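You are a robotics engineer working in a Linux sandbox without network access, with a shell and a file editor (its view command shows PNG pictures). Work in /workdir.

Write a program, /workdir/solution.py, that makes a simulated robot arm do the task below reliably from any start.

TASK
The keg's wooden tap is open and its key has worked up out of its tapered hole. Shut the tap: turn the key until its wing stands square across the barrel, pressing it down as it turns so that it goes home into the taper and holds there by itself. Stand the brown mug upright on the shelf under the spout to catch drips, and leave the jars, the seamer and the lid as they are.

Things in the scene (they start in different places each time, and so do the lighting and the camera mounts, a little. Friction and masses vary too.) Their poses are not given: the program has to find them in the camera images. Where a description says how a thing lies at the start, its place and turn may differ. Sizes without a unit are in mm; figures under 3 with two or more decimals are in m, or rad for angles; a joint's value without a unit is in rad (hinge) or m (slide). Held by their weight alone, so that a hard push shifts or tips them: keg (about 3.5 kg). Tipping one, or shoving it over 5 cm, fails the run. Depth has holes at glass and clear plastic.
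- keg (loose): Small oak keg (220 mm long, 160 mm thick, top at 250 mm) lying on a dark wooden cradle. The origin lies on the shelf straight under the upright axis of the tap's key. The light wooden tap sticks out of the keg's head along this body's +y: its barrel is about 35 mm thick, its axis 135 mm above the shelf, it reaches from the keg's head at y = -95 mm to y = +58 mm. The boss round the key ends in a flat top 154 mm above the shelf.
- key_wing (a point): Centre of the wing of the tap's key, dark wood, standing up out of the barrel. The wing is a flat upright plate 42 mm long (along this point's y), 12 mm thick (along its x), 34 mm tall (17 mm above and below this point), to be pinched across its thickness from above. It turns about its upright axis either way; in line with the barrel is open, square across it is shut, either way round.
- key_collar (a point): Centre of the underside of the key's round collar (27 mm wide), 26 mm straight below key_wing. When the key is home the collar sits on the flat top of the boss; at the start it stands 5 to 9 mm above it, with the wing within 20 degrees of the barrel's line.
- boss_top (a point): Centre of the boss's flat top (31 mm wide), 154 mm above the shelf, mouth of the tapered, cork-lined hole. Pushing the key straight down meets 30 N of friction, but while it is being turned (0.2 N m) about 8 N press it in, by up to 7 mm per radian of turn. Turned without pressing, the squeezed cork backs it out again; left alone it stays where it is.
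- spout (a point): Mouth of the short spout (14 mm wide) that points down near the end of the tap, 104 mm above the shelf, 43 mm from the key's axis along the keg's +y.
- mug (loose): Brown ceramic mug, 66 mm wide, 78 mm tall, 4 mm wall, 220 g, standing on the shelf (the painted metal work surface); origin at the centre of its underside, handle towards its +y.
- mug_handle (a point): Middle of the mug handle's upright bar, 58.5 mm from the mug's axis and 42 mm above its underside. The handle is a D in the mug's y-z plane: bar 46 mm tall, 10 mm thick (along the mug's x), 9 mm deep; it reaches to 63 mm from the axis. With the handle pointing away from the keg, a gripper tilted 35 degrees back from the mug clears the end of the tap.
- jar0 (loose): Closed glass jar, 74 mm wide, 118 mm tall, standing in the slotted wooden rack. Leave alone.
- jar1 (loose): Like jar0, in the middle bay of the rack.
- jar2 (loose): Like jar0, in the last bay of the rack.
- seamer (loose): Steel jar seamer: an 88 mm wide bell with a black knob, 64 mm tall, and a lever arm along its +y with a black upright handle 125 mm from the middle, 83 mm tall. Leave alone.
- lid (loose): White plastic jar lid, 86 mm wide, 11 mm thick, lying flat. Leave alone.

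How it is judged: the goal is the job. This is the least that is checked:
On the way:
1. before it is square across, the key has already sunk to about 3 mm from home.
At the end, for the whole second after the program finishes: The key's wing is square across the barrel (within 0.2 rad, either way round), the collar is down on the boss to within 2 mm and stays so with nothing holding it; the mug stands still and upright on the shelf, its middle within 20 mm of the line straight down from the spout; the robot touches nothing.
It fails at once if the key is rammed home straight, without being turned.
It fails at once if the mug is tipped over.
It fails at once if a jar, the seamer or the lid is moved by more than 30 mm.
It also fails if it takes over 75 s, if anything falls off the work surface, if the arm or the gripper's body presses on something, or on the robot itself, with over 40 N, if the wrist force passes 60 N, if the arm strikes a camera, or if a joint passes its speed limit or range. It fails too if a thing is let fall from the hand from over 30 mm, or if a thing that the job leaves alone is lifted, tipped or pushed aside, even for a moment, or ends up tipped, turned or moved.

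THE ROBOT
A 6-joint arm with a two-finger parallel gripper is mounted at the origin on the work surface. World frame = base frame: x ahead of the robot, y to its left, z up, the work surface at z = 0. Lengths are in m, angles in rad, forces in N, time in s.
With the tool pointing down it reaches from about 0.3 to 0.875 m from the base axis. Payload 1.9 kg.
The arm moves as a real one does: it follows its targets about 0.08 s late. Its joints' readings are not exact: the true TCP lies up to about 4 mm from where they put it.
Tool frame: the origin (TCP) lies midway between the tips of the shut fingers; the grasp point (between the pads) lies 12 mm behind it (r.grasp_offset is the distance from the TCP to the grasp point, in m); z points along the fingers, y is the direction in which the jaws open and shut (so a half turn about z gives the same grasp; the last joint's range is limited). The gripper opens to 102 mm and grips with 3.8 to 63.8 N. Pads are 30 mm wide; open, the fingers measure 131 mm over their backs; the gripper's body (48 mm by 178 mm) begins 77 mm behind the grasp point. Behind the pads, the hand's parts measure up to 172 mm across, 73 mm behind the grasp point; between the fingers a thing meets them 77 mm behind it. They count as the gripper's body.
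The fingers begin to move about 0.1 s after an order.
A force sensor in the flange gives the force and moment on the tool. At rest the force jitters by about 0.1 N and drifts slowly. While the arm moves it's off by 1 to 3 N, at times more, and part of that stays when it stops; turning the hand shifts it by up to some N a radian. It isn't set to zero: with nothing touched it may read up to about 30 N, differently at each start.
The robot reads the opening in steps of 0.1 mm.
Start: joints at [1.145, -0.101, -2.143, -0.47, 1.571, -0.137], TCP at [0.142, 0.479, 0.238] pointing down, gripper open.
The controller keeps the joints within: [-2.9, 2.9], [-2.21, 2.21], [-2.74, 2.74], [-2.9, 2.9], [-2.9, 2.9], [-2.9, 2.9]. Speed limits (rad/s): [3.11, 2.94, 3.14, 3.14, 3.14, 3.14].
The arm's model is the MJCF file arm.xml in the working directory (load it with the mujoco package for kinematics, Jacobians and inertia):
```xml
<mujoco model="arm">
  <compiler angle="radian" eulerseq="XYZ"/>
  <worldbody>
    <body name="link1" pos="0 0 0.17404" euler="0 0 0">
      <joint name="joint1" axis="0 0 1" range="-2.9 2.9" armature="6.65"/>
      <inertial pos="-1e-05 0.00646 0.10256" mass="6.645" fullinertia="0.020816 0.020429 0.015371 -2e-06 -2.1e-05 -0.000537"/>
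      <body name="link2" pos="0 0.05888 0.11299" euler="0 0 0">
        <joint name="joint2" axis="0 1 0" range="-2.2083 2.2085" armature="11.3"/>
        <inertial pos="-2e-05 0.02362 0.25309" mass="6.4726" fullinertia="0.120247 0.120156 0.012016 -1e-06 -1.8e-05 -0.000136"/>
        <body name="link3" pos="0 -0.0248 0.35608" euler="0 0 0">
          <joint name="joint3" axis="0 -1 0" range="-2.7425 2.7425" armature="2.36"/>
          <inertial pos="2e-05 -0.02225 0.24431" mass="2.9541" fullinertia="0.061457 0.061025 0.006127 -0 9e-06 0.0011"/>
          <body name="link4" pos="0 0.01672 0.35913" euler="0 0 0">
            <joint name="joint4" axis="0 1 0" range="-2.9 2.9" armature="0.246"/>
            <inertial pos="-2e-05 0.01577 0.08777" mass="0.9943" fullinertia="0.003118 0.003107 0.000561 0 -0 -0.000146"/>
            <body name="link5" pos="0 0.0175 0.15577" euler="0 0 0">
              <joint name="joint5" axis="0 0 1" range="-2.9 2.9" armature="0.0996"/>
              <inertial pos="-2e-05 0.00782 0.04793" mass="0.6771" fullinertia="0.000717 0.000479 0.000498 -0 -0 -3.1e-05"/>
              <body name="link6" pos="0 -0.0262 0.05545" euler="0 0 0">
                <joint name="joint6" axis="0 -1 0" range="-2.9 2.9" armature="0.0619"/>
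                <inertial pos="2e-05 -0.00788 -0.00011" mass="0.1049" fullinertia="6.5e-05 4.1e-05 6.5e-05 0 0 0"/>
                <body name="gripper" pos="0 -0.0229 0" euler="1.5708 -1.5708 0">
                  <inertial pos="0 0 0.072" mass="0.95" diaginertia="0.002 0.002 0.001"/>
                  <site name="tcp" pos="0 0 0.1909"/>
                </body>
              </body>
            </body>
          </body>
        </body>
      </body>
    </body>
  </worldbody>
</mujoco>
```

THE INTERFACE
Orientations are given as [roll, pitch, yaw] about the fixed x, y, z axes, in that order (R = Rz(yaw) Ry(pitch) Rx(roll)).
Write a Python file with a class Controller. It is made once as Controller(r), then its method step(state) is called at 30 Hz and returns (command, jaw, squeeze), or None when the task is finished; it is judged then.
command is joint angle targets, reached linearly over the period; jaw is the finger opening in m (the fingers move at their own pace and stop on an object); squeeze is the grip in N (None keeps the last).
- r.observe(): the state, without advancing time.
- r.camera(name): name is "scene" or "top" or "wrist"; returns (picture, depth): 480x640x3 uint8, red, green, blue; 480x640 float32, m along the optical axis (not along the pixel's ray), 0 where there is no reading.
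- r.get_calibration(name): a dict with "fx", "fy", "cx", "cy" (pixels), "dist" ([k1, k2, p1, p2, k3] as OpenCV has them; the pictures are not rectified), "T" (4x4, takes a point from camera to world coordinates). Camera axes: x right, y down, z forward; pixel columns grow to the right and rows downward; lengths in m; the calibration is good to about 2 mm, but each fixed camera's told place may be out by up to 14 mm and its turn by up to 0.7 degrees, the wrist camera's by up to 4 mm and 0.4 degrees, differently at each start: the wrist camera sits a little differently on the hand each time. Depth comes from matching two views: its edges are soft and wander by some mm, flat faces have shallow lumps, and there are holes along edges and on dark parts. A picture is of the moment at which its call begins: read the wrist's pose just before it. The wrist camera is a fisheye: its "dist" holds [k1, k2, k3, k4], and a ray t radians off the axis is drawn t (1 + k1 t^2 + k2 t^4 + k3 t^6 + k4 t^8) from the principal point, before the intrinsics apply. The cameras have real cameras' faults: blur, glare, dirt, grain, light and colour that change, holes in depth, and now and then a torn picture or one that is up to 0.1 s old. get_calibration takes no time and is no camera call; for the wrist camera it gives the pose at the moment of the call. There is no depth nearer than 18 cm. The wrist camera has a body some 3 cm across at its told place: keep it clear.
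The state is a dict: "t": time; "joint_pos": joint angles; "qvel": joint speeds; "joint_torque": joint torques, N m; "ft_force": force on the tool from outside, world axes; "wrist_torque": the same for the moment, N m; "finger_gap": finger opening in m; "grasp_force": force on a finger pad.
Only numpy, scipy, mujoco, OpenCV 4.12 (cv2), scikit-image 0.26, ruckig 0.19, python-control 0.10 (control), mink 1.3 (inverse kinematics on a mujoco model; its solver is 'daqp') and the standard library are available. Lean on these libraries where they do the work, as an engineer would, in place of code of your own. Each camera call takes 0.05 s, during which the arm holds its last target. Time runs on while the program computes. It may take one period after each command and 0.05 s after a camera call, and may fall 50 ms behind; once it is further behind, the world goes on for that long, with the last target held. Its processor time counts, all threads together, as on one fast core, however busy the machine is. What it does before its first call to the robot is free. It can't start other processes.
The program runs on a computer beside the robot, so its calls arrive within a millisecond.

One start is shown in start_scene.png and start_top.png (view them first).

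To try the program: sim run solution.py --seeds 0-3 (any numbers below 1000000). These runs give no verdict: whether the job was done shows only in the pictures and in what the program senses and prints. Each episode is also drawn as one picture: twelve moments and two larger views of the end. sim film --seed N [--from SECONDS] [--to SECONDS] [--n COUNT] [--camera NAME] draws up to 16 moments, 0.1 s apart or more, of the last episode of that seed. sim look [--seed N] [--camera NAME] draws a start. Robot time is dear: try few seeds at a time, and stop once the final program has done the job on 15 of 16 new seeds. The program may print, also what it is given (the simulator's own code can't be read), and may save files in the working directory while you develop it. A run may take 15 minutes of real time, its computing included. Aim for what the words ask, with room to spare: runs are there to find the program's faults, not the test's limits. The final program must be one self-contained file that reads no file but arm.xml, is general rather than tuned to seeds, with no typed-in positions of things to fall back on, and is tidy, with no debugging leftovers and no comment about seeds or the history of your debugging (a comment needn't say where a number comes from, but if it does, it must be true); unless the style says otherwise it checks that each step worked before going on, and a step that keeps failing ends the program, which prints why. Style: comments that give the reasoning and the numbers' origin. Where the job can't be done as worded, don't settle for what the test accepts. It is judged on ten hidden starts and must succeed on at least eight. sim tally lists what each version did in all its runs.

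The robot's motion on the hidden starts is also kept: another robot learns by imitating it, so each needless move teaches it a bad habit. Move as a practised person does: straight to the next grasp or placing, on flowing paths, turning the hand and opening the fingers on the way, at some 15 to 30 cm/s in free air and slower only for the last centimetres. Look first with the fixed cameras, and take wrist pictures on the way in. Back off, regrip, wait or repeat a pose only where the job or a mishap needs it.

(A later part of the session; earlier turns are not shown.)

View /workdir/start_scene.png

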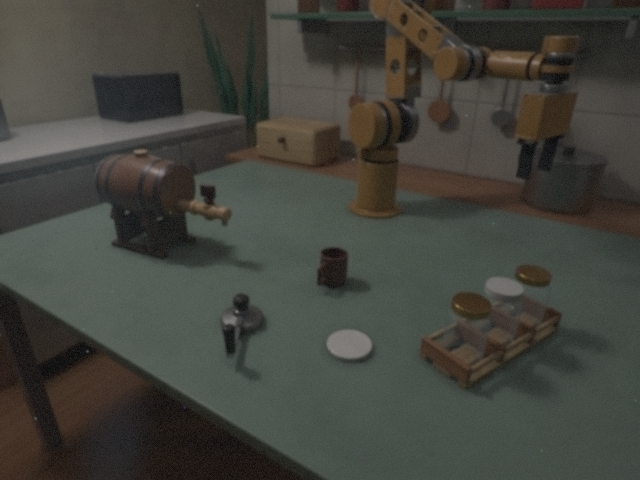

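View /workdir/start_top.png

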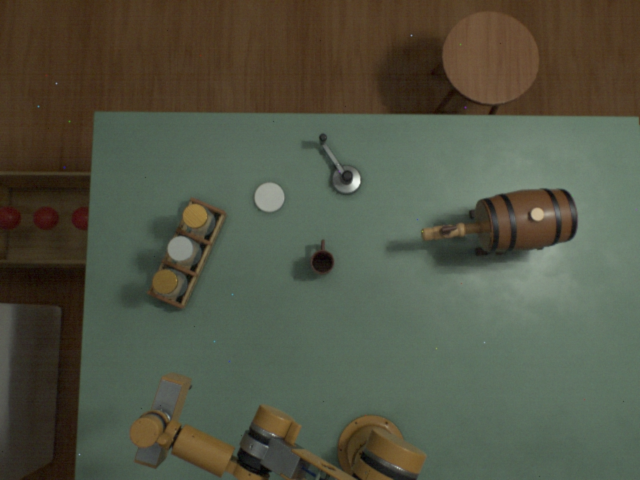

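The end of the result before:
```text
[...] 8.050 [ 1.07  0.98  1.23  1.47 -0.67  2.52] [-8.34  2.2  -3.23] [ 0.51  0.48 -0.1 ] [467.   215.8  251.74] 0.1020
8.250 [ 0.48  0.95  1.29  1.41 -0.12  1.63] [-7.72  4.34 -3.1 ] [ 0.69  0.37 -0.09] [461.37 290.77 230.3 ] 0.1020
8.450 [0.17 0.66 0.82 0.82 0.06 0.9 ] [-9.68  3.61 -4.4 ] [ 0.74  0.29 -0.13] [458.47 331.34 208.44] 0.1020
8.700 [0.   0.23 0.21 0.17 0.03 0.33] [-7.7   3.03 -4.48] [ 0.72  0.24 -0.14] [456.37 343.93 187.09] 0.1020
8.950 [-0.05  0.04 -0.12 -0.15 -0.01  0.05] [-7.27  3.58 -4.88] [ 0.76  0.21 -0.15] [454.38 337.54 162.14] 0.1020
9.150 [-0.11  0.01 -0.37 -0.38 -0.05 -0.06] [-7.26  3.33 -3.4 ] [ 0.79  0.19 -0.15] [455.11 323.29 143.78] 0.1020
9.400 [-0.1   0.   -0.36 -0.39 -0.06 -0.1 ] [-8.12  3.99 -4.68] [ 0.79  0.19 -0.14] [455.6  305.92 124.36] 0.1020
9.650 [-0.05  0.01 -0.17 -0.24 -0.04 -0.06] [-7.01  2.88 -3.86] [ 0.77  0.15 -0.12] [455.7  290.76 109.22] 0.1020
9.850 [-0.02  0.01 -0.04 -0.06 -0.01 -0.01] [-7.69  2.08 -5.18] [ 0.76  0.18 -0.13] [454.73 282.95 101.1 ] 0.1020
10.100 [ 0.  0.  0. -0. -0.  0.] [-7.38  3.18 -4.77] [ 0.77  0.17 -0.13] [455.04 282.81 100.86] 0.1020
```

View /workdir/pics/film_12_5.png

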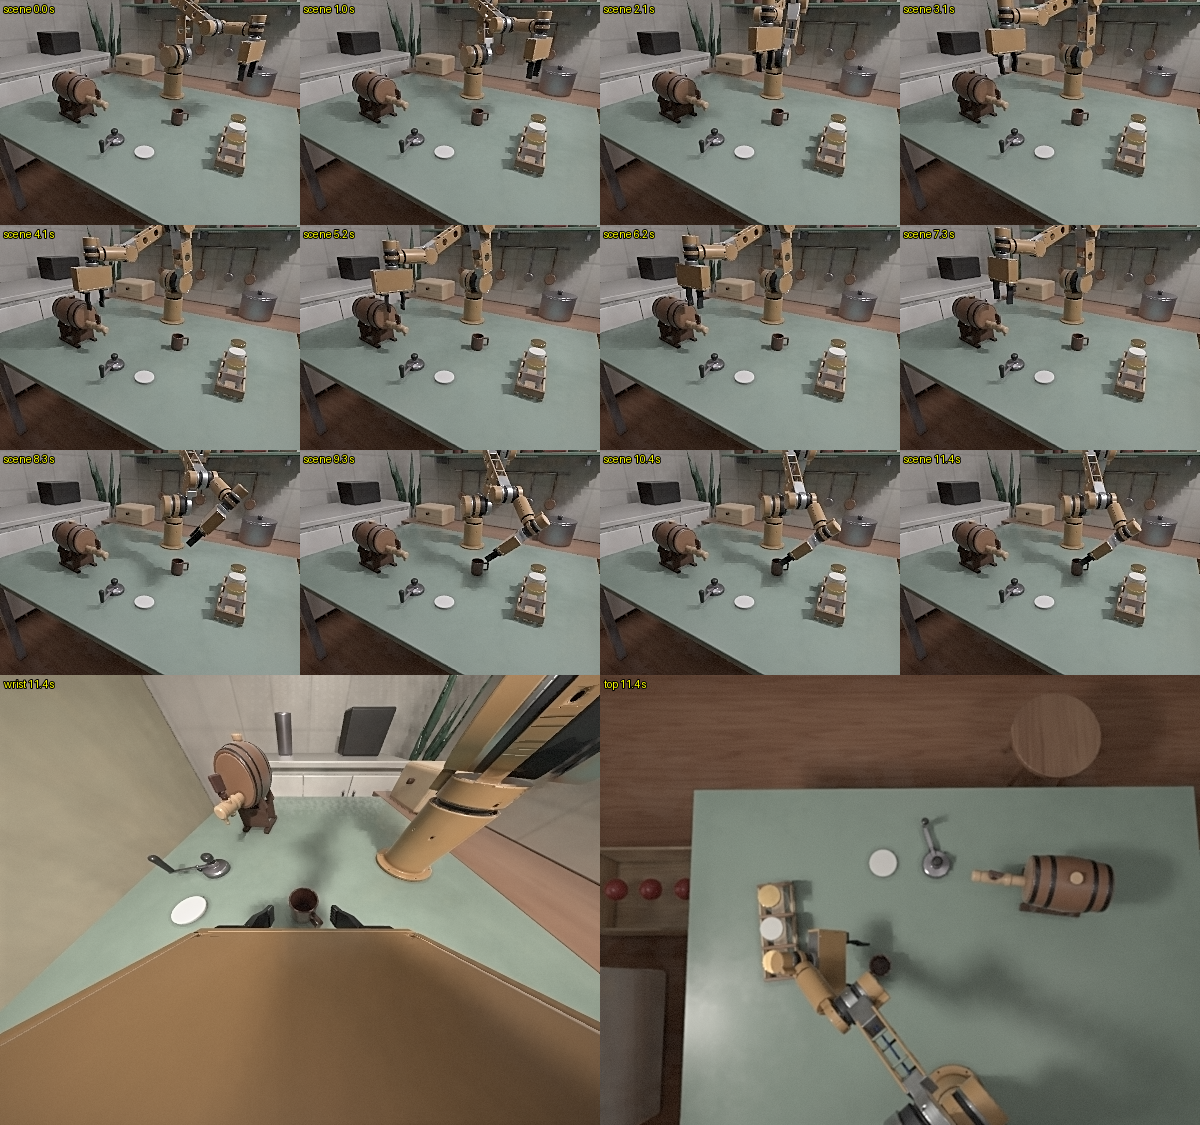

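```bash
cd /workdir; cat > solution.py <<'E'
"""Shut the keg's tap, then stand the mug under its spout.

The top camera finds everything once; wrist pictures on the way in remove its error; the force
sensor guides the key. The mug is held round its body with the hand tilted, so that the hand
stays clear of the tap and the handle may point any way at the start.

A pose is [x, y, z, yaw, tilt]: the grasp point, the bearing of the wrist camera's side of the
hand, and how far the fingers lean from straight down towards that bearing. The jaws always
open level. An object's yaw is the bearing of its tap, wing or handle. Units are m, rad, N, s.
"""
import cv2
import mink
import mujoco
import numpy as np
from ruckig import InputParameter, Ruckig, Trajectory
from scipy import ndimage
from scipy.interpolate import BSpline

cv2.setNumThreads(1)  # all threads count as computing time

DT = 1 / 30
CAMERA_TIME = 0.05
UP = np.array([0.0, 0.0, 1.0])
RISE = np.array([0.0, 0.0, 1.0, 0.0, 0.0])
TRIES = 3

# Sizes from the task's description.
BARREL_Z, BARREL_END, SPOUT_OUT = 0.135, 0.058, 0.043
WING_Z, WING_THICK = 0.187, 0.012  # boss top 154 mm, collar 7 mm up on average, wing 26 mm more
MUG_RADIUS, MUG_TALL = 0.033, 0.078
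JAW_OPEN = 0.102

SPEED, ACCELERATION, JERK = 0.28, 0.7, 4.0
TURN_RADIUS = 0.18  # path length counted per radian, so the hand turns at up to 1.6 rad/s
JOINT_SPEED = 2.5  # under the lowest limit, 2.94 rad/s
JOINT_RANGE = np.array([2.9, 2.21, 2.74, 2.9, 2.9, 2.9]) - 0.08
BUMP = 20.0  # far above the sensor's wander in free motion, far below the 40 N limit

KEY_GRASP_Z = WING_Z + 0.003  # the tips, 12 mm lower, stay about 10 mm above the wing's foot
KEY_GRIP = 45.0
PRESS = 13.0  # over the 8 N that sink a turning key, well under the 30 N that ram it
TURN_SPEED = 0.7

# At 45 degrees the hand's body stays 35 mm behind the mug's axis; the tap ends 15 mm behind it.
MUG_TILT = np.pi / 4
MUG_GRASP_Z = 0.055  # above the centre of mass, with the pads still below the rim
MUG_GRIP = 30.0
CLEARANCE = 0.025  # wanted room round the hand and the mug, given the depth map's soft edges


class Failure(Exception):
    """The job cannot go on; the message says why."""


def wrap(angle, period=2 * np.pi):
    return (angle + period / 2) % period - period / 2


def unit(bearing):
    return np.array([np.cos(bearing), np.sin(bearing), 0.0])


def rot_z(angle):
    c, s = np.cos(angle), np.sin(angle)
    return np.array([[c, -s, 0], [s, c, 0], [0, 0, 1]])


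def beyond(value, slack):
    """What is left of a value outside a dead band."""
    return value - np.clip(value, -slack, slack)


# ---------------------------------------------------------------- seeing

def box(lo, hi):
    return np.array([[x, y, z] for x in (lo[0], hi[0]) for y in (lo[1], hi[1]) for z in (lo[2], hi[2])])


def post(radius, z0, z1):
    a = np.linspace(0, 2 * np.pi, 24, endpoint=False)
    return np.vstack([np.c_[radius * np.cos(a), radius * np.sin(a), np.full(24, z)] for z in (z0, z1)])


def rod(radius, x0, x1):
    return post(radius, x0, x1)[:, [2, 0, 1]] + BARREL_Z * UP


# Convex solids, with x along the tap, the wing or the handle.
TAP = [rod(0.0165, -0.045, BARREL_END), rod(0.015, -0.095, 0)]
KEY = [box((-0.021, -0.006, WING_Z - 0.017), (0.021, 0.006, WING_Z + 0.017)), post(0.0135, 0.161, 0.168)]
MUG = [post(MUG_RADIUS, 0, MUG_TALL), box((0.03, -0.005, 0.019), (0.063, 0.005, 0.065))]


def redness(rgb):
    """High on wood and on the mug, low on the shelf, and hardly changed by shadows."""
    rgb = cv2.GaussianBlur(rgb, (0, 0), 0.8).clip(0) + 8  # the offset calms grain in the dark
    return np.log(rgb[..., 0] / rgb[..., 1])


def darkness(rgb):
    return -np.log(rgb[..., 1].clip(0) + 8)


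def brownness(rgb):
    return redness(rgb) + 0.3 * darkness(rgb)


def vertex(values, i):
    """Offset from sample i to the top of the parabola through it and its neighbours."""
    if not 0 < i < len(values) - 1:
        return 0.0
    before, at, after = values[i - 1:i + 2]
    return 0.5 * (before - after) / min(before - 2 * at + after, -1e-9)


class View:
    """A picture and the pose of the camera that took it."""

    HAND_ROW = 278  # in wrist pictures the hand's body begins a few rows below this one

    def __init__(self, picture, calibration, wrist=False):
        c, T = calibration, np.array(calibration["T"])
        self.picture, self.wrist = picture, wrist
        self.K = np.array([[c["fx"], 0, c["cx"]], [0, c["fy"], c["cy"]], [0, 0, 1]])
        self.dist = np.asarray(c["dist"], float)
        self.R, self.eye = T[:3, :3], T[:3, 3]

    def project(self, points):
        p = (points - self.eye) @ self.R
        r = np.hypot(p[..., 0], p[..., 1]) + 1e-9
        if self.wrist:
            t, radial = np.arctan2(r, p[..., 2]), self.dist[::-1]
        else:
            t, radial = r / p[..., 2], self.dist[[4, 1, 0]]
        drawn = t * np.polyval([*radial, 1], t * t)
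        return p[..., :2] * (drawn / r)[..., None] * np.diag(self.K)[:2] + self.K[:2, 2]

    def sample(self, points):
        pixels = self.project(points).astype(np.float32)
        rgb = cv2.remap(self.picture, pixels, None, cv2.INTER_CUBIC, borderMode=cv2.BORDER_REPLICATE)
        return rgb.astype(np.float32)

    @staticmethod
    def grid(centre, half, step):
        """Points of a level square: columns run along x, rows along y."""
        x, y = np.meshgrid(*[np.arange(-half, half + 1) * step] * 2)
        return centre + np.dstack([x, y, 0 * x])

    def level(self, depth):
        """Correct the camera's tilt and height so that the shelf is z = 0; return the point cloud."""
        v, u = np.nonzero(depth > 0)
        rays = cv2.undistortPoints(np.c_[u, v].astype(np.float32)[:, None], self.K, self.dist)[:, 0]
        local = np.c_[rays, np.ones(len(rays))] * depth[v, u, None]
        points, plane = local[::11] @ self.R.T + self.eye, np.zeros(3)
        rows = np.c_[points[:, :2], np.ones(len(points))]
        for band in (0.05, 0.02, 0.01):
            near = abs(points[:, 2] - rows @ plane) < band
            plane = np.linalg.lstsq(rows[near], points[near, 2], rcond=None)[0]
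        self.R = cv2.Rodrigues(np.array([-plane[1], plane[0], 0.0]))[0] @ self.R
        self.eye = self.eye - UP * (self.eye[:2] @ plane[:2] + plane[2])
        return local @ self.R.T + self.eye

    def outline(self, solids, place, yaw, height, half, step):
        """How much of each cell of a level grid the solids cover, as this camera sees them."""
        fine, size = 4, 2 * half + 1
        canvas = np.zeros((size * fine, size * fine), np.uint8)
        for solid in solids:
            rays = solid @ rot_z(yaw).T + place - self.eye
            hits = self.eye + rays * (height - self.eye[2]) / rays[:, 2:]
            cells = ((hits - place)[:, :2] / step + half + 0.5) * fine - 0.5
            cv2.fillConvexPoly(canvas, cv2.convexHull(cells.round().astype(np.int32)), 255)
        return cv2.resize(canvas, (size, size), interpolation=cv2.INTER_AREA).astype(np.float32) / 255

    def match(self, place, yaws, reach, feature, solids, watch, height, size, step, ignore=()):
        """Slide the solids' outline over the picture, redrawn in plan at the given height.

        Only what `watch` covers counts, less what `ignore` alone covers.
        Returns the best place within `reach`, its yaw and its correlation.
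        """
        half, margin = round(size / step), round(reach / step)
        centre = place + height * UP
        image = feature(self.sample(self.grid(centre, half + margin, step)))
        seen = self.project(self.grid(centre, half, step))[..., 1] < (self.HAND_ROW if self.wrist else np.inf)
        scores, shifts = [], []
        for yaw in yaws:
            shape, watched, ignored = (self.outline(s, place, yaw, height, half, step)
                                       for s in (solids, [watch], ignore))
            mask = seen & (watched > 0.5) & ((ignored < 0.5) | (shape > 0.5))
            score = cv2.matchTemplate(image, shape, cv2.TM_CCOEFF_NORMED, mask=mask.astype(np.uint8))
            score = np.nan_to_num(score, posinf=0, neginf=0)
            _, best, _, (i, j) = cv2.minMaxLoc(score)
            scores.append(best)
            shifts.append([i + vertex(score[j], i) - margin, j + vertex(score[:, i], j) - margin, 0])
        k = int(np.argmax(scores))
        at, index = k + vertex(scores, k), np.arange(len(yaws))
        shift = np.array([np.interp(at, index, s) for s in np.transpose(shifts)])
        return place + step * shift, np.interp(at, index, yaws), scores[k]

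    def fit_tap(self, place, yaw, reach):
        return self.match(place, yaw + np.radians([-7, -3.5, 0, 3.5, 7]), reach, redness, TAP + KEY[1:],
                          watch=rod(0.028, -0.055, 0.072), height=BARREL_Z, size=0.08, step=0.0015)

    def fit_wing(self, place, tap_yaw):
        return self.match(place, tap_yaw + np.radians(np.arange(-27, 28, 9)), 0.005, darkness, KEY,
                          watch=box((-0.027, -0.014, 0.16), (0.027, 0.014, WING_Z + 0.017)),
                          height=WING_Z, size=0.045, step=0.001)

    def fit_mug(self, place):
        return self.match(place, np.radians(np.arange(0, 361, 10)), 0.008, brownness, MUG,
                          watch=post(0.075, 0.04, 0.06), height=0.06, size=0.085, step=0.002)

    def fit_rim(self, place, yaw, reach, hidden_by=()):
        """Seen aslant, the glazed wall mirrors the shelf, so only the mouth is matched."""
        return self.match(place, [yaw], reach, brownness, [post(MUG_RADIUS, MUG_TALL, MUG_TALL)],
                          watch=post(MUG_RADIUS + 0.01, MUG_TALL, MUG_TALL), ignore=[*MUG, *hidden_by],
                          height=MUG_TALL, size=0.046, step=0.0015)


GOOD_FIT = 0.65  # clean outlines correlate at about 0.75 to 0.95


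def find_keg(cloud):
    """Rough place of the key's axis, and the tap's bearing, from the heights alone."""
    tall = cloud[(cloud[:, 2] > 0.11) & (np.hypot(cloud[:, 0], cloud[:, 1]) < 1.1)]
    cells = ((tall[:, :2] - tall[:, :2].min(0)) / 0.005).astype(int)
    taken = np.zeros(cells.max(0) + 1, bool)
    taken[tuple(cells.T)] = True
    labels = ndimage.label(ndimage.binary_dilation(taken), np.ones((3, 3)))[0][tuple(cells.T)]
    for label in np.argsort(-np.bincount(labels)):
        blob = tall[labels == label]
        body = blob[blob[:, 2] > 0.2]
        if len(body) < 1000 or not 0.22 < np.percentile(body[:, 2], 90) < 0.28:  # its top is at 250 mm
            continue
        middle = body.mean(0) * [1, 1, 0]
        along = (blob - middle)[:, :2] @ np.linalg.eigh(np.cov(body[:, :2].T))[1][:, 1]
        tap = blob[abs(along) > 0.15] - middle  # the body ends 110 mm from its middle
        if len(tap) > 100:
            yaw = np.arctan2(tap[:, 1].mean(), tap[:, 0].mean())
            return middle + unit(yaw) * (np.percentile(tap @ unit(yaw), 98) - BARREL_END), yaw
    raise Failure("the top camera does not show the keg")


def find_mug(view, cloud):
    """Rough place of the mug: a dark, reddish, low disc. It is too dark for depth to find it."""
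    half, step = 300, 0.003  # the arm's whole reach
    points = view.grid(0.05 * UP, half, step)[:, half:]
    rgb = view.sample(points)
    red = redness(rgb)
    dark = darkness(rgb) - darkness(cv2.medianBlur(rgb.astype(np.uint8), 61).astype(np.float32))
    shelf_red = np.median(red[half // 2:-half // 2])
    brown = np.clip(np.minimum((red - shelf_red) / 0.2, dark / 0.4), 0, 1).astype(np.float32)
    disc = cv2.circle(np.zeros((41, 41), np.float32), (20, 20), round(MUG_RADIUS / step), 1, -1)
    score = cv2.filter2D(brown, -1, disc / disc.sum() - (1 - disc) / (1 - disc).sum())
    for _ in range(5):
        _, best, _, (i, j) = cv2.minMaxLoc(score)
        place = points[j, i] * [1, 1, 0]
        heights = cloud[np.linalg.norm(cloud[:, :2] - place[:2], axis=1) < 0.04, 2]
        if best > 0.4 and len(heights) and 0.012 < np.percentile(heights, 95) < 0.1:
            return place
        cv2.circle(score, (i, j), 20, 0, -1)
    raise Failure("the top camera does not show the mug")


def mount_error(view, tcp, axes, gap):
    """Error of the wrist camera's told place, in tool axes, from where it shows the open fingertips."""
    tip_edge = 0.0121  # the tips' near edge along tool x: the mean of this measurement over many mounts
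    x, y = np.meshgrid(np.arange(-0.005, 0.025, 0.00025), np.arange(-0.012, 0.018, 0.00025), indexing="ij")
    errors = []
    for side in (-1, 1):
        green = view.sample(tcp + x[..., None] * axes[:, 0] + side * (gap / 2 + y[..., None]) * axes[:, 1])[..., 1]
        dark = green < np.percentile(green, [5, 60]).mean()
        if not dark.any():
            return np.zeros(3)
        labels = ndimage.label(dark)[0]
        finger = labels == np.bincount(labels[dark]).argmax()
        edge = np.percentile(x[finger], 99)
        errors.append([edge - tip_edge, side * np.percentile(y[finger & (x > edge - 0.008)], 2), 0])
    error = np.mean(errors, 0)
    # More than the told 4 mm and 0.4 degrees can explain means that the picture misled.
    return error if np.linalg.norm(error) < 0.007 else np.zeros(3)


# ---------------------------------------------------------------- planning

def tool_axes(pose):
    c, s = np.cos(pose[4]), np.sin(pose[4])
    return rot_z(pose[3]) @ np.array([[c, 0, s], [0, -1, 0], [s, 0, -c]])


def backed(pose, distance):
    """The pose drawn back along the fingers."""
    return pose - distance * np.r_[tool_axes(pose)[:, 2], 0, 0]


class Arm:
    def __init__(self, grasp_offset):
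        self.config = mink.Configuration(mujoco.MjModel.from_xml_path("arm.xml"))
        self.task = mink.FrameTask("tcp", "site", position_cost=1.0, orientation_cost=0.3)
        self.grasp_offset = grasp_offset

    def forward(self, q):
        """The grasp point and the tool's axes."""
        self.config.update(q)
        T = self.config.get_transform_frame_to_world("tcp", "site").as_matrix()
        return T[:3, 3] - self.grasp_offset * T[:3, 2], T[:3, :3]

    def inverse(self, pose, q):
        """Joints for a pose near the one that q gives."""
        axes = tool_axes(pose)
        tcp = pose[:3] + self.grasp_offset * axes[:, 2]
        self.task.set_target(mink.SE3.from_rotation_and_translation(mink.SO3.from_matrix(axes), tcp))
        self.config.update(q)
        for _ in range(2):
            self.config.integrate_inplace(mink.solve_ik(self.config, [self.task], 1.0, "daqp", 1e-6, limits=[]), 1.0)
        return self.config.q

    def can_follow(self, poses, q):
        """Whether the joints stay in range, and the arm's own wrist well above the shelf."""
        for pose in poses:
            q = self.inverse(pose, q)
            if np.any(abs(q) > JOINT_RANGE) or self.config.data.body("link4").xpos[2] < 0.11:
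                return False
        return np.linalg.norm(self.forward(q)[0] - poses[-1][:3]) < 0.002


def curve(controls, count=120):
    """Poses along a B-spline: it leaves and arrives along the first and last legs of its controls."""
    k = min(3, len(controls) - 1)
    knots = np.r_[np.zeros(k), np.linspace(0, 1, len(controls) - k + 1), np.ones(k)]
    return BSpline(knots, np.array(controls), k)(np.linspace(0, 1, count))


def timing(legs):
    """Jerk-limited progress over legs of (end position, top speed, end speed): (duration, function)."""
    goal, pieces = InputParameter(1), []
    goal.current_position, goal.current_velocity = [0.0], [0.0]
    goal.max_acceleration, goal.max_jerk = [ACCELERATION], [JERK]
    for end, top_speed, end_speed in legs:
        goal.target_position, goal.target_velocity, goal.max_velocity = [end], [end_speed], [top_speed]
        pieces.append(Trajectory(1))
        Ruckig(1).calculate(goal, pieces[-1])
        goal.current_position, goal.current_velocity = [end], [end_speed]

    def progress(t):
        for piece in pieces:
            if t < piece.duration:
                return piece.at_time(t)[0][0]
            t -= piece.duration
        return legs[-1][0]

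    return sum(piece.duration for piece in pieces), progress


def box_distance(points, centre, half):
    return np.linalg.norm(beyond(points - centre, np.array(half)), axis=1).min(initial=1.0)


def hand_room(pose, obstacles):
    """Least distance from the obstacle points to the open fingers and the gripper's body."""
    local = (obstacles - pose[:3]) @ tool_axes(pose)
    return min(box_distance(local, (0, 0, -0.031), (0.015, 0.066, 0.043)),
               box_distance(local, (0, 0, -0.14), (0.024, 0.089, 0.067)))


def mug_room(pose, handle, obstacles):
    """The same for the held mug, whose handle points at `handle` from the hand's yaw."""
    local = (obstacles - pose[:3]) @ rot_z(pose[3] + handle)
    return min(np.hypot(local[:, 0], local[:, 1]).min(initial=1.0) - MUG_RADIUS,
               box_distance(local, (0.047, 0, -0.013), (0.016, 0.005, 0.023)))


def crowding(room):
    """Cost, in radians of turning, of having less room than wanted."""
    return 200 * max(CLEARANCE - room, 0)


# ---------------------------------------------------------------- acting

class Controller:
    """The job is one generator; each command that it yields takes one period."""

    def __init__(self, r):
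        self.r = r
        self.arm = Arm(r.grasp_offset)
        self.state = r.observe()
        self.q = np.array(self.state["joint_pos"])
        point, axes = self.arm.forward(self.q)
        self.pose = np.r_[point, np.arctan2(axes[1, 0], axes[0, 0]), 0.0]
        self.jaw, self.grip = JAW_OPEN, KEY_GRIP
        self.correction = np.zeros(5)  # what pictures have added to the present move's goal
        self.mount = np.zeros(3)
        self.job = self.run()

    def step(self, state):
        self.state = state
        try:
            return next(self.job, None)
        except Failure as reason:
            print(f"Stopped: {reason}.")
            return None

    def run(self):
        self.survey()
        yield from self.shut_tap()
        yield from self.fetch_mug()
        yield from self.place_mug()
        print("Done: the tap is shut and the mug stands under the spout.")

    # Looking

    def wrist_view(self):
        calibration, axes = self.r.get_calibration("wrist"), tool_axes(self.pose)
        view = View(self.r.camera("wrist")[0], calibration, wrist=True)
        view.eye = view.eye - axes @ self.mount
        return view

    def survey(self):
        """Find the key, the mug and the obstacles, and calibrate the wrist camera on the fingertips."""
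        axes = tool_axes(self.pose)
        tcp = self.pose[:3] + self.arm.grasp_offset * axes[:, 2]
        self.mount = np.median([mount_error(self.wrist_view(), tcp, axes, self.state["finger_gap"])
                                for _ in range(3)], 0)
        for tries_left in reversed(range(TRIES)):
            try:
                return self.look_from_top()
            except Failure:
                if not tries_left:
                    raise

    def look_from_top(self):
        pictures, depths = zip(*[self.r.camera("top") for _ in range(3)])  # a median drops a torn one
        view = View(np.median(pictures, 0).astype(np.uint8), self.r.get_calibration("top"))
        cloud = view.level(np.median(depths, 0))
        self.key, self.tap_yaw, tap_fit = view.fit_tap(*find_keg(cloud), reach=0.015)
        self.wing_yaw = view.fit_wing(self.key, self.tap_yaw)[1]
        self.mug, self.handle_yaw, mug_fit = view.fit_mug(find_mug(view, cloud))
        if min(tap_fit, mug_fit) < GOOD_FIT:
            raise Failure("the tap or the mug does not match its outline in the top picture")
        # Whatever stands near the mug's way; 20 mm is over the lumps in the shelf's depth.
        spread = np.linalg.norm(cloud[:, :2] - self.mug[:2], axis=1)
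        near = np.minimum(spread, np.linalg.norm(cloud[:, :2] - self.key[:2], axis=1)) < 0.3
        self.obstacles = cloud[near & (spread > 0.072) & (cloud[:, 2] > 0.02) & (cloud[:, 2] < 0.27)][::3]

    def shift_survey(self, error):
        """The top camera's error is much the same everywhere, so one sighting corrects it all."""
        self.key, self.mug, self.obstacles = self.key + error, self.mug + error, self.obstacles + error

    # Moving

    def command(self, pose):
        q = self.arm.inverse(pose, self.q)
        if np.any(abs(q) > JOINT_RANGE + 0.07):
            raise Failure("the arm would leave a joint's range")
        stride = q - self.q
        self.q = self.q + stride / max(1.0, abs(stride).max() / (JOINT_SPEED * DT))
        self.pose = np.array(pose)
        return self.q, self.jaw, self.grip

    def force(self):
        return np.array(self.state["ft_force"])

    def height(self):
        return self.arm.forward(self.state["joint_pos"])[0][2]

    def hold(self, ticks):
        """Stay put; returns the mean force reading."""
        forces = []
        for _ in range(ticks):
            yield self.command(self.pose)
            forces.append(self.force())
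        return np.mean(forces, 0)

    def glide(self, controls, slow=(0.0, SPEED), looks=()):
        """Flow from the present pose along a spline.

        `slow` is the length and speed of the last stretch. `looks` holds (distance, action): each
        action gets a wrist picture taken that far along the path (from its end if negative), and
        may set self.correction, which is eased into the rest of the move.
        """
        poses = curve([self.pose, *controls])
        strides = np.diff(poses, axis=0) * [1, 1, 1, TURN_RADIUS, TURN_RADIUS]
        along = np.r_[0, np.cumsum(np.linalg.norm(strides, axis=1))]
        length, (stretch, slow_speed) = along[-1], slow
        if not stretch:
            legs = [(length, SPEED, 0.0)]
        elif length > stretch + 0.04:
            legs = [(length - stretch, SPEED, slow_speed), (length, slow_speed, 0.0)]
        else:
            legs = [(length, slow_speed, 0.0)]
        duration, progress = timing(legs)
        looks = [(at if at >= 0 else length + at, action) for at, action in looks]
        self.correction, halfway, eased = np.zeros(5), np.zeros(5), np.zeros(5)
        t, free = 0.0, self.force()
        while t < duration or np.linalg.norm((self.correction - eased)[:3]) > 0.0003:
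            t += DT
            looking = bool(looks) and progress(t) >= looks[0][0]
            # The target stands still during a picture: gaining half of that time before it and
            # half after keeps the lagging arm's speed nearly even.
            t += looking * CAMERA_TIME / 2
            halfway += 0.35 * (self.correction - halfway)
            eased += 0.35 * (halfway - eased)
            yield self.command(np.array([np.interp(progress(t), along, p) for p in poses.T]) + eased)
            if np.linalg.norm(self.force() - free) > BUMP:
                raise Failure("the hand ran into something")
            free += 0.02 * (self.force() - free)
            if looking:
                looks.pop(0)[1](self.wrist_view())
                t += CAMERA_TIME / 2

    def pinch(self, width, grip, give=0.0):
        """Close the jaws, yielding along their line by `give` m/s per N.

        Returns whether they stopped at about `width`, and the force reading from before contact.
        """
        self.jaw, self.grip = 0.0, grip
        free = yield from self.hold(4)  # the fingers take 0.1 s to start, and the arm settles
        across, firm = tool_axes(self.pose)[:, 1], 0
        for _ in range(45):
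            push = beyond((self.force() - free) @ across, 1.5)
            yield self.command(self.pose + np.r_[across * give * push * DT, 0, 0])
            firm = firm + 1 if self.state["grasp_force"] > 0.7 * grip else 0
            if firm >= 3:
                break
        return firm >= 3 and abs(self.state["finger_gap"] - width) < 0.004, free

    def let_go(self, jaw):
        """Start opening, and wait only until the pads are 3 mm clear on each side."""
        clear, self.jaw = min(self.state["finger_gap"] + 0.006, jaw - 0.001), jaw
        for _ in range(30):
            yield self.command(self.pose)
            if self.state["finger_gap"] > clear:
                return
        raise Failure("the fingers do not open")

    # The tap

    def shut_tap(self):
        # The turn ends with the camera away from the base, in the middle of the last joint's range.
        # It starts on the side that makes it the longer way round, which gives the key most turn to sink in.
        outward = np.arctan2(self.key[1], self.key[0])
        square = wrap(outward - self.tap_yaw - np.pi / 2, np.pi) * -1 + outward
        side = 1 if self.wing_yaw > self.tap_yaw else -1
        self.square_from_tap = square - self.tap_yaw
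        for _ in range(TRIES):
            if (yield from self.reach_key(side)):
                held, free = yield from self.pinch(WING_THICK, KEY_GRIP, give=0.0006)
                if held:
                    break
            self.jaw = 0.07
            yield from self.hold(6)
            yield from self.glide([self.pose + 0.11 * RISE])
        else:
            raise Failure("the key's wing could not be found and gripped")
        yield from self.turn_key(free)
        yield from self.let_go(JAW_OPEN)

    def reach_key(self, side):
        """Bring the fingers round the wing; returns whether the wrist camera saw it."""
        def key_pose():
            yaw = self.tap_yaw + self.square_from_tap + side * np.pi / 2 + self.wing_yaw - self.tap_yaw
            return np.r_[self.key[:2], KEY_GRASP_Z, yaw, 0.0]

        def look(view):
            place, tap_yaw, fit = view.fit_tap(surveyed, self.tap_yaw, reach=0.03)
            if fit > GOOD_FIT:
                wing, wing_yaw, wing_fit = view.fit_wing(place, tap_yaw)
                if wing_fit < GOOD_FIT:
                    wing, wing_yaw = place, self.wing_yaw
                self.dbg.append((place, wing, fit, wing_fit, tap_yaw, wing_yaw))
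                sightings.append(np.r_[(place + wing) / 2, tap_yaw, wing_yaw])
                *key, self.tap_yaw, self.wing_yaw = np.median(sightings, 0)
                self.shift_survey(key - self.key)
                self.correction = key_pose() - goal

        def last_look(view):
            look(view)
            if sightings:
                self.jaw = 0.035

        self.dbg = []
        surveyed, goal, sightings = self.key, key_pose(), []
        self.jaw = 0.07  # wide enough for the top camera's error, and for the fingers not to hide the tap
        over = goal + 0.12 * RISE
        between = np.r_[(self.pose[:2] + over[:2]) / 2, over[2:] * [1, 0.7, 1] + self.pose[2:] * [0, 0.3, 0]]
        yield from self.glide([between, over, goal], slow=(0.08, 0.11),
                              looks=[(-0.11, look), (-0.08, look), (-0.055, last_look)])
        return bool(sightings)

    def turn_key(self, free):
        """Press, turn square while pressing, and unload."""
        def comply(press, yaw):
            force = self.force() - free
            velocity = np.r_[0.0005 * beyond(force[:2], 2.5), 0.0006 * (force[2] - press)]
            return self.command(np.r_[self.pose[:3] + velocity.clip(-0.012, 0.012) * DT, yaw, 0.0])

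        start, square = self.pose[3], self.tap_yaw + self.square_from_tap
        for _ in range(45):
            yield comply(PRESS + 2, start)
            if self.force()[2] - free[2] > 0.75 * PRESS:
                break
        else:
            raise Failure("the key does not resist pressing")
        duration, progress = timing([(abs(square - start), TURN_SPEED, 0.0)])
        for t in np.arange(DT, duration + 6 * DT, DT):
            yield comply(PRESS, start + np.sign(square - start) * progress(t))
        for _ in range(15):
            yield comply(-2, square)
            if self.force()[2] - free[2] < 4:
                break
        self.shift_survey(np.r_[self.pose[:2], 0] - self.key)  # touch beats sight
        self.wing_yaw = square

    def check_tap(self, view):
        """The wing was left at the hand's yaw; see that the keg did not turn with it."""
        place, tap_yaw, fit = view.fit_tap(self.key, self.tap_yaw, reach=0.015)
        self.dbg.append((place, tap_yaw, fit))
        if fit > GOOD_FIT and abs(wrap(self.wing_yaw - tap_yaw - np.pi / 2, np.pi)) > 0.15:
            raise Failure("the keg turned with the key, so the wing is not square")

    # The mug

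    def way_to_mug(self, yaw):
        goal = np.r_[self.mug[:2], MUG_GRASP_Z, yaw, MUG_TILT]
        return [self.pose + 0.05 * RISE, self.pose + 0.11 * RISE, backed(goal, 0.17), backed(goal, 0.08), goal]

    def choose_mug_yaw(self):
        """The hand's yaw that keeps the handle from between the pads, has room, and needs least turning."""
        placing = self.pose[3] + wrap(self.tap_yaw + np.pi - self.pose[3])
        costs = {}
        for yaw in placing + np.radians(np.arange(-80, 81, 5)):
            # The handle may point 45 degrees off straight ahead, past the tips, or 30 degrees off
            # straight back, under the fingers, before it comes near a finger.
            off = abs(wrap(self.handle_yaw - yaw))
            squeeze = min(off / np.radians(45), (np.pi - off) / np.radians(30))
            if squeeze < 1.2:
                goal = self.way_to_mug(yaw)[-1]
                room = min(hand_room(backed(goal, back), self.obstacles) for back in (0, 0.06))
                costs[yaw] = abs(yaw - placing) + 6 * max(squeeze - 0.6, 0) ** 2 * 3 + crowding(room)
        for yaw in sorted(costs, key=costs.get):
            if self.arm.can_follow(curve([self.pose, *self.way_to_mug(yaw)], 10), self.q):
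                return yaw
        raise Failure("the arm cannot reach the mug from a side that is free")

    def fetch_mug(self):
        def look(view):
            place, _, fit = view.fit_rim(expected, self.handle_yaw, reach=0.025)
            self.dbg.append((place - expected, fit))
            if fit > GOOD_FIT:
                sightings.append(place)
                self.mug = np.median(sightings, 0)
                self.correction = np.r_[self.mug - expected, 0, 0]

        checks = [(0.085, self.check_tap)]
        for _ in range(TRIES):
            expected, sightings = self.mug, []
            yield from self.glide(self.way_to_mug(self.choose_mug_yaw()), slow=(0.07, 0.12),
                                  looks=[*checks, (-0.13, look), (-0.10, look), (-0.07, look)])
            held, _ = yield from self.pinch(2 * MUG_RADIUS, MUG_GRIP)
            if held:
                return
            yield from self.let_go(JAW_OPEN)
            checks = []
        raise Failure("the mug could not be gripped")

    def way_to_spout(self, spout, handle):
        """The most direct carry that leaves room for the hand and the mug."""
        # The keg is left out: the tilt clears the tap, and the mug stops 100 mm short of the cradle.
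        from_key = (self.obstacles - self.key) @ rot_z(self.tap_yaw)
        others = self.obstacles[(from_key[:, 0] > BARREL_END + 0.015) | (abs(from_key[:, 1]) > 0.03)]
        others = others[(others - self.key) @ unit(self.tap_yaw) > -0.05]
        facing = self.pose[3] + wrap(self.tap_yaw + np.pi - self.pose[3])
        line = spout[:2] - self.pose[:2]
        best = (np.inf, None)
        for bow in (0.0, -0.15, 0.15, -0.3, 0.3):
            for swing in np.radians([0, -15, 15, -30, 30]):
                if abs(swing) + 3 * abs(bow) >= best[0]:
                    continue
                goal = np.r_[spout[:2], self.pose[2], facing + swing, MUG_TILT]
                middle = np.r_[self.pose[:2] + line / 2 + bow * np.array([-line[1], line[0]]), goal[2:]]
                # High enough on the way for the 11 mm lid; under the spout, 26 mm above the rim, half of that.
                way = [self.pose + 0.035 * RISE, middle + 0.03 * RISE, goal + 0.012 * RISE, goal + 0.003 * RISE]
                room = min(min(hand_room(pose, others), mug_room(pose, handle, others))
                           for pose in curve([self.pose, *way], 13)[3:])
                cost = abs(swing) + 3 * abs(bow) + crowding(room)
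                if room > 0.005 and cost < best[0]:
                    best = (cost, way)
        if best[1] is None:
            raise Failure("there is no free way to carry the mug to the spout")
        return best[1]

    def place_mug(self):
        spout = self.key + SPOUT_OUT * unit(self.tap_yaw)
        handle = self.handle_yaw - self.pose[3]
        yield from self.glide(self.way_to_spout(spout, handle), slow=(0.03, 0.09))
        if abs(self.state["finger_gap"] - 2 * MUG_RADIUS) > 0.004:
            raise Failure("the mug slipped from the hand")
        hanging = yield from self.hold(3)
        for _ in range(30):  # 15 mm at most: the 3 mm left, and the arm's error at both ends
            yield self.command(self.pose - 0.015 * DT * RISE)
            if self.force()[2] - hanging[2] > 3.5:  # over the mug's 2.2 N, so the shelf has it
                break
        else:
            raise Failure("the mug does not meet the shelf")
        self.pose[2] = self.height()  # drop the lead that the target had over the arm
        yield from self.let_go(0.09)

        def look(view):
            turn = rot_z(self.tap_yaw - self.pose[3] - handle)
            tap = [(rod(0.021, -0.095, BARREL_END + 0.004) - [SPOUT_OUT, 0, 0]) @ turn.T]
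            place, _, fit = view.fit_rim(spout, self.pose[3] + handle, reach=0.03, hidden_by=tap)
            self.dbg.append((place - spout, fit))

        yield from self.glide([backed(self.pose, 0.08)], looks=[(0.0799, look)])
        yield from self.hold(3)
E
cat > dev.py <<'E'
import sys; sys.path.insert(0,'/workdir')
import solution as S, numpy as np, pickle, time, os
class R:
    def __init__(s,r): s.r=r;s.shots=[];s.grasp_offset=r.grasp_offset
    def observe(s): return s.r.observe()
    def get_calibration(s,n): return s.r.get_calibration(n)
    def camera(s,n):
        c=s.r.get_calibration(n);st=s.r.observe();o=s.r.camera(n);s.shots.append((n,st,c,o[0],o[1] if n=='top' else None));return o
class Controller(S.Controller):
    def __init__(s,r):
        s.log=[];super().__init__(R(r))
    def step(s,st):
        o=super().step(st);g=s.job;ph=[]
        while g is not None and getattr(g,'gi_frame',None): ph.append(g.gi_code.co_name);g=g.gi_yieldfrom
        s.log.append((st,s.pose.copy(),'/'.join(ph[1:]),s.jaw))
        if o is None:
            np.set_printoptions(precision=4,suppress=True,linewidth=200)
            for d in getattr(s,'dbg',[]): print(*[np.round(x,4) for x in d])
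            tag='%d'%(s.r.get_calibration('top')['T'][0][3]*1e6);print('log',tag,'key',s.key,'tap %.1f'%np.degrees(s.tap_yaw),'mount',s.mount)
            pickle.dump(dict(log=s.log,shots=s.r.shots,mount=s.mount,key=s.key,tap=s.tap_yaw,mug=s.mug,handle=s.handle_yaw),open('data/r_%s.pkl'%tag,'wb'))
        return o
E
cat > plot.py <<'E'
import sys,pickle,numpy as np,matplotlib;matplotlib.use('Agg');import matplotlib.pyplot as plt,solution as S,glob,os
A=S.Arm(.0115);fs=sorted(glob.glob('data/r_*'),key=os.path.getmtime)[-int(sys.argv[1]):]
fig,ax=plt.subplots(5,len(fs),figsize=(min(20,8*len(fs)),12),squeeze=False)
for k,f in enumerate(fs):
    L=pickle.load(open(f,'rb'))['log'];t=np.array([l[0]['t'] for l in L]);P=np.array([A.forward(l[0]['joint_pos'])[0] for l in L]);C=np.array([l[1] for l in L]);F=np.array([l[0]['ft_force'] for l in L]);M=np.array([l[0]['wrist_torque'] for l in L])
    I=np.array([i for i,l in enumerate(L) if 'shut_tap' in l[2] and 'reach' not in l[2]]);a=ax[:,k];a[0].set_title(f)
    a[0].plot(t[I],F[I]-F[I[3]]);a[0].plot(t[I],(M[I,2]-M[I[3],2])*20,'k')
    a[1].plot(t[I],(P[I]-P[I[3]])*1e3);a[1].plot(t[I],(C[I,2]-P[I[3],2])*1e3,'g--');a[1].plot(t[I],(C[I,3]-C[I[0],3])*3,'k')
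    a[2].plot(t[1:],np.linalg.norm(np.diff(P,axis=0),axis=1)/np.diff(t));a[2].plot(t,[l[0]['finger_gap'] for l in L]);a[2].plot(t,P[:,2])
    J=np.array([i for i,l in enumerate(L) if 'place' in l[2] or 'mug/pinch' in l[2]])
    if len(J): a[3].plot(t[J],F[J]-F[J[3]]);a[3].plot(t[J],(P[J,2]-.055)*200,'k')
    a[4].plot(t,[l[0]['joint_pos'] for l in L])
    for x in a:x.grid()
plt.tight_layout();plt.savefig('m.png',dpi=90)
E
sim run dev.py --seeds 3-4; python plot.py 2
```

View /workdir/m.png

```text
seed 3: ran (18.66 s, 0.26 s of it while the program computed)
  peaks (forces smoothed over 0.04 s; joint_speed as a share of its limit): {'wrist_N': 14.1, 'joint_speed': 0.52}
  printed:
    Done: the tap is shut and the mug stands under the spout.
    [ 0.5345 -0.0356  0.    ] [ 0.5302 -0.0372  0.    ] 0.9097 0.7702 1.6218 1.2781
    [ 0.5347 -0.0372  0.    ] [ 0.5302 -0.0371  0.    ] 0.9159 0.8068 1.6222 1.2794
    [ 0.5347 -0.0378  0.    ] [ 0.5306 -0.0378  0.    ] 0.91 0.8158 1.622 1.2981
    [ 0.5319 -0.0366  0.    ] 1.6203 0.9088
    [-0.0044  0.0014  0.    ] 0.8103
    [-0.0048  0.0024  0.    ] 0.8057
    [-0.0045  0.0027  0.    ] 0.8244
    [0.0002 0.0021 0.    ] 0.7622
    log 357676 key [ 0.5331 -0.0352  0.    ] tap 92.9 mount [0.0002 0.0003 0.    ]
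seed 4: ran (14.81 s, 0.26 s of it while the program computed)
  peaks (forces smoothed over 0.04 s; joint_speed as a share of its limit): {'wrist_N': 15.52, 'joint_speed': 0.5}
  printed:
    Stopped: there is no free way to carry the mug to the spout.
    [ 0.4998 -0.0914  0.    ] [ 0.5   -0.088  0.   ] 0.9254 0.8494 1.3246 1.2868
    [ 0.4996 -0.0919  0.    ] [ 0.5008 -0.0892  0.    ] 0.9189 0.8575 1.3267 1.31
    [ 0.5014 -0.0978  0.    ] [ 0.5036 -0.0928  0.    ] 0.912 0.8375 1.3187 1.3129
    [ 0.4964 -0.0924  0.    ] 1.3286 0.8953
    [-0.0024  0.0013  0.    ] 0.7592
    [-0.002  0.003  0.   ] 0.7808
    [-0.0023  0.0028  0.    ] 0.7838
    log 329832 key [ 0.4978 -0.0905  0.    ] tap 75.9 mount [0.002  0.0001 0.    ]
seed 3 drawn, picture: /workdir/pics/film_14_3.png
seed 4 drawn, picture: /workdir/pics/film_14_4.png
2 run
```

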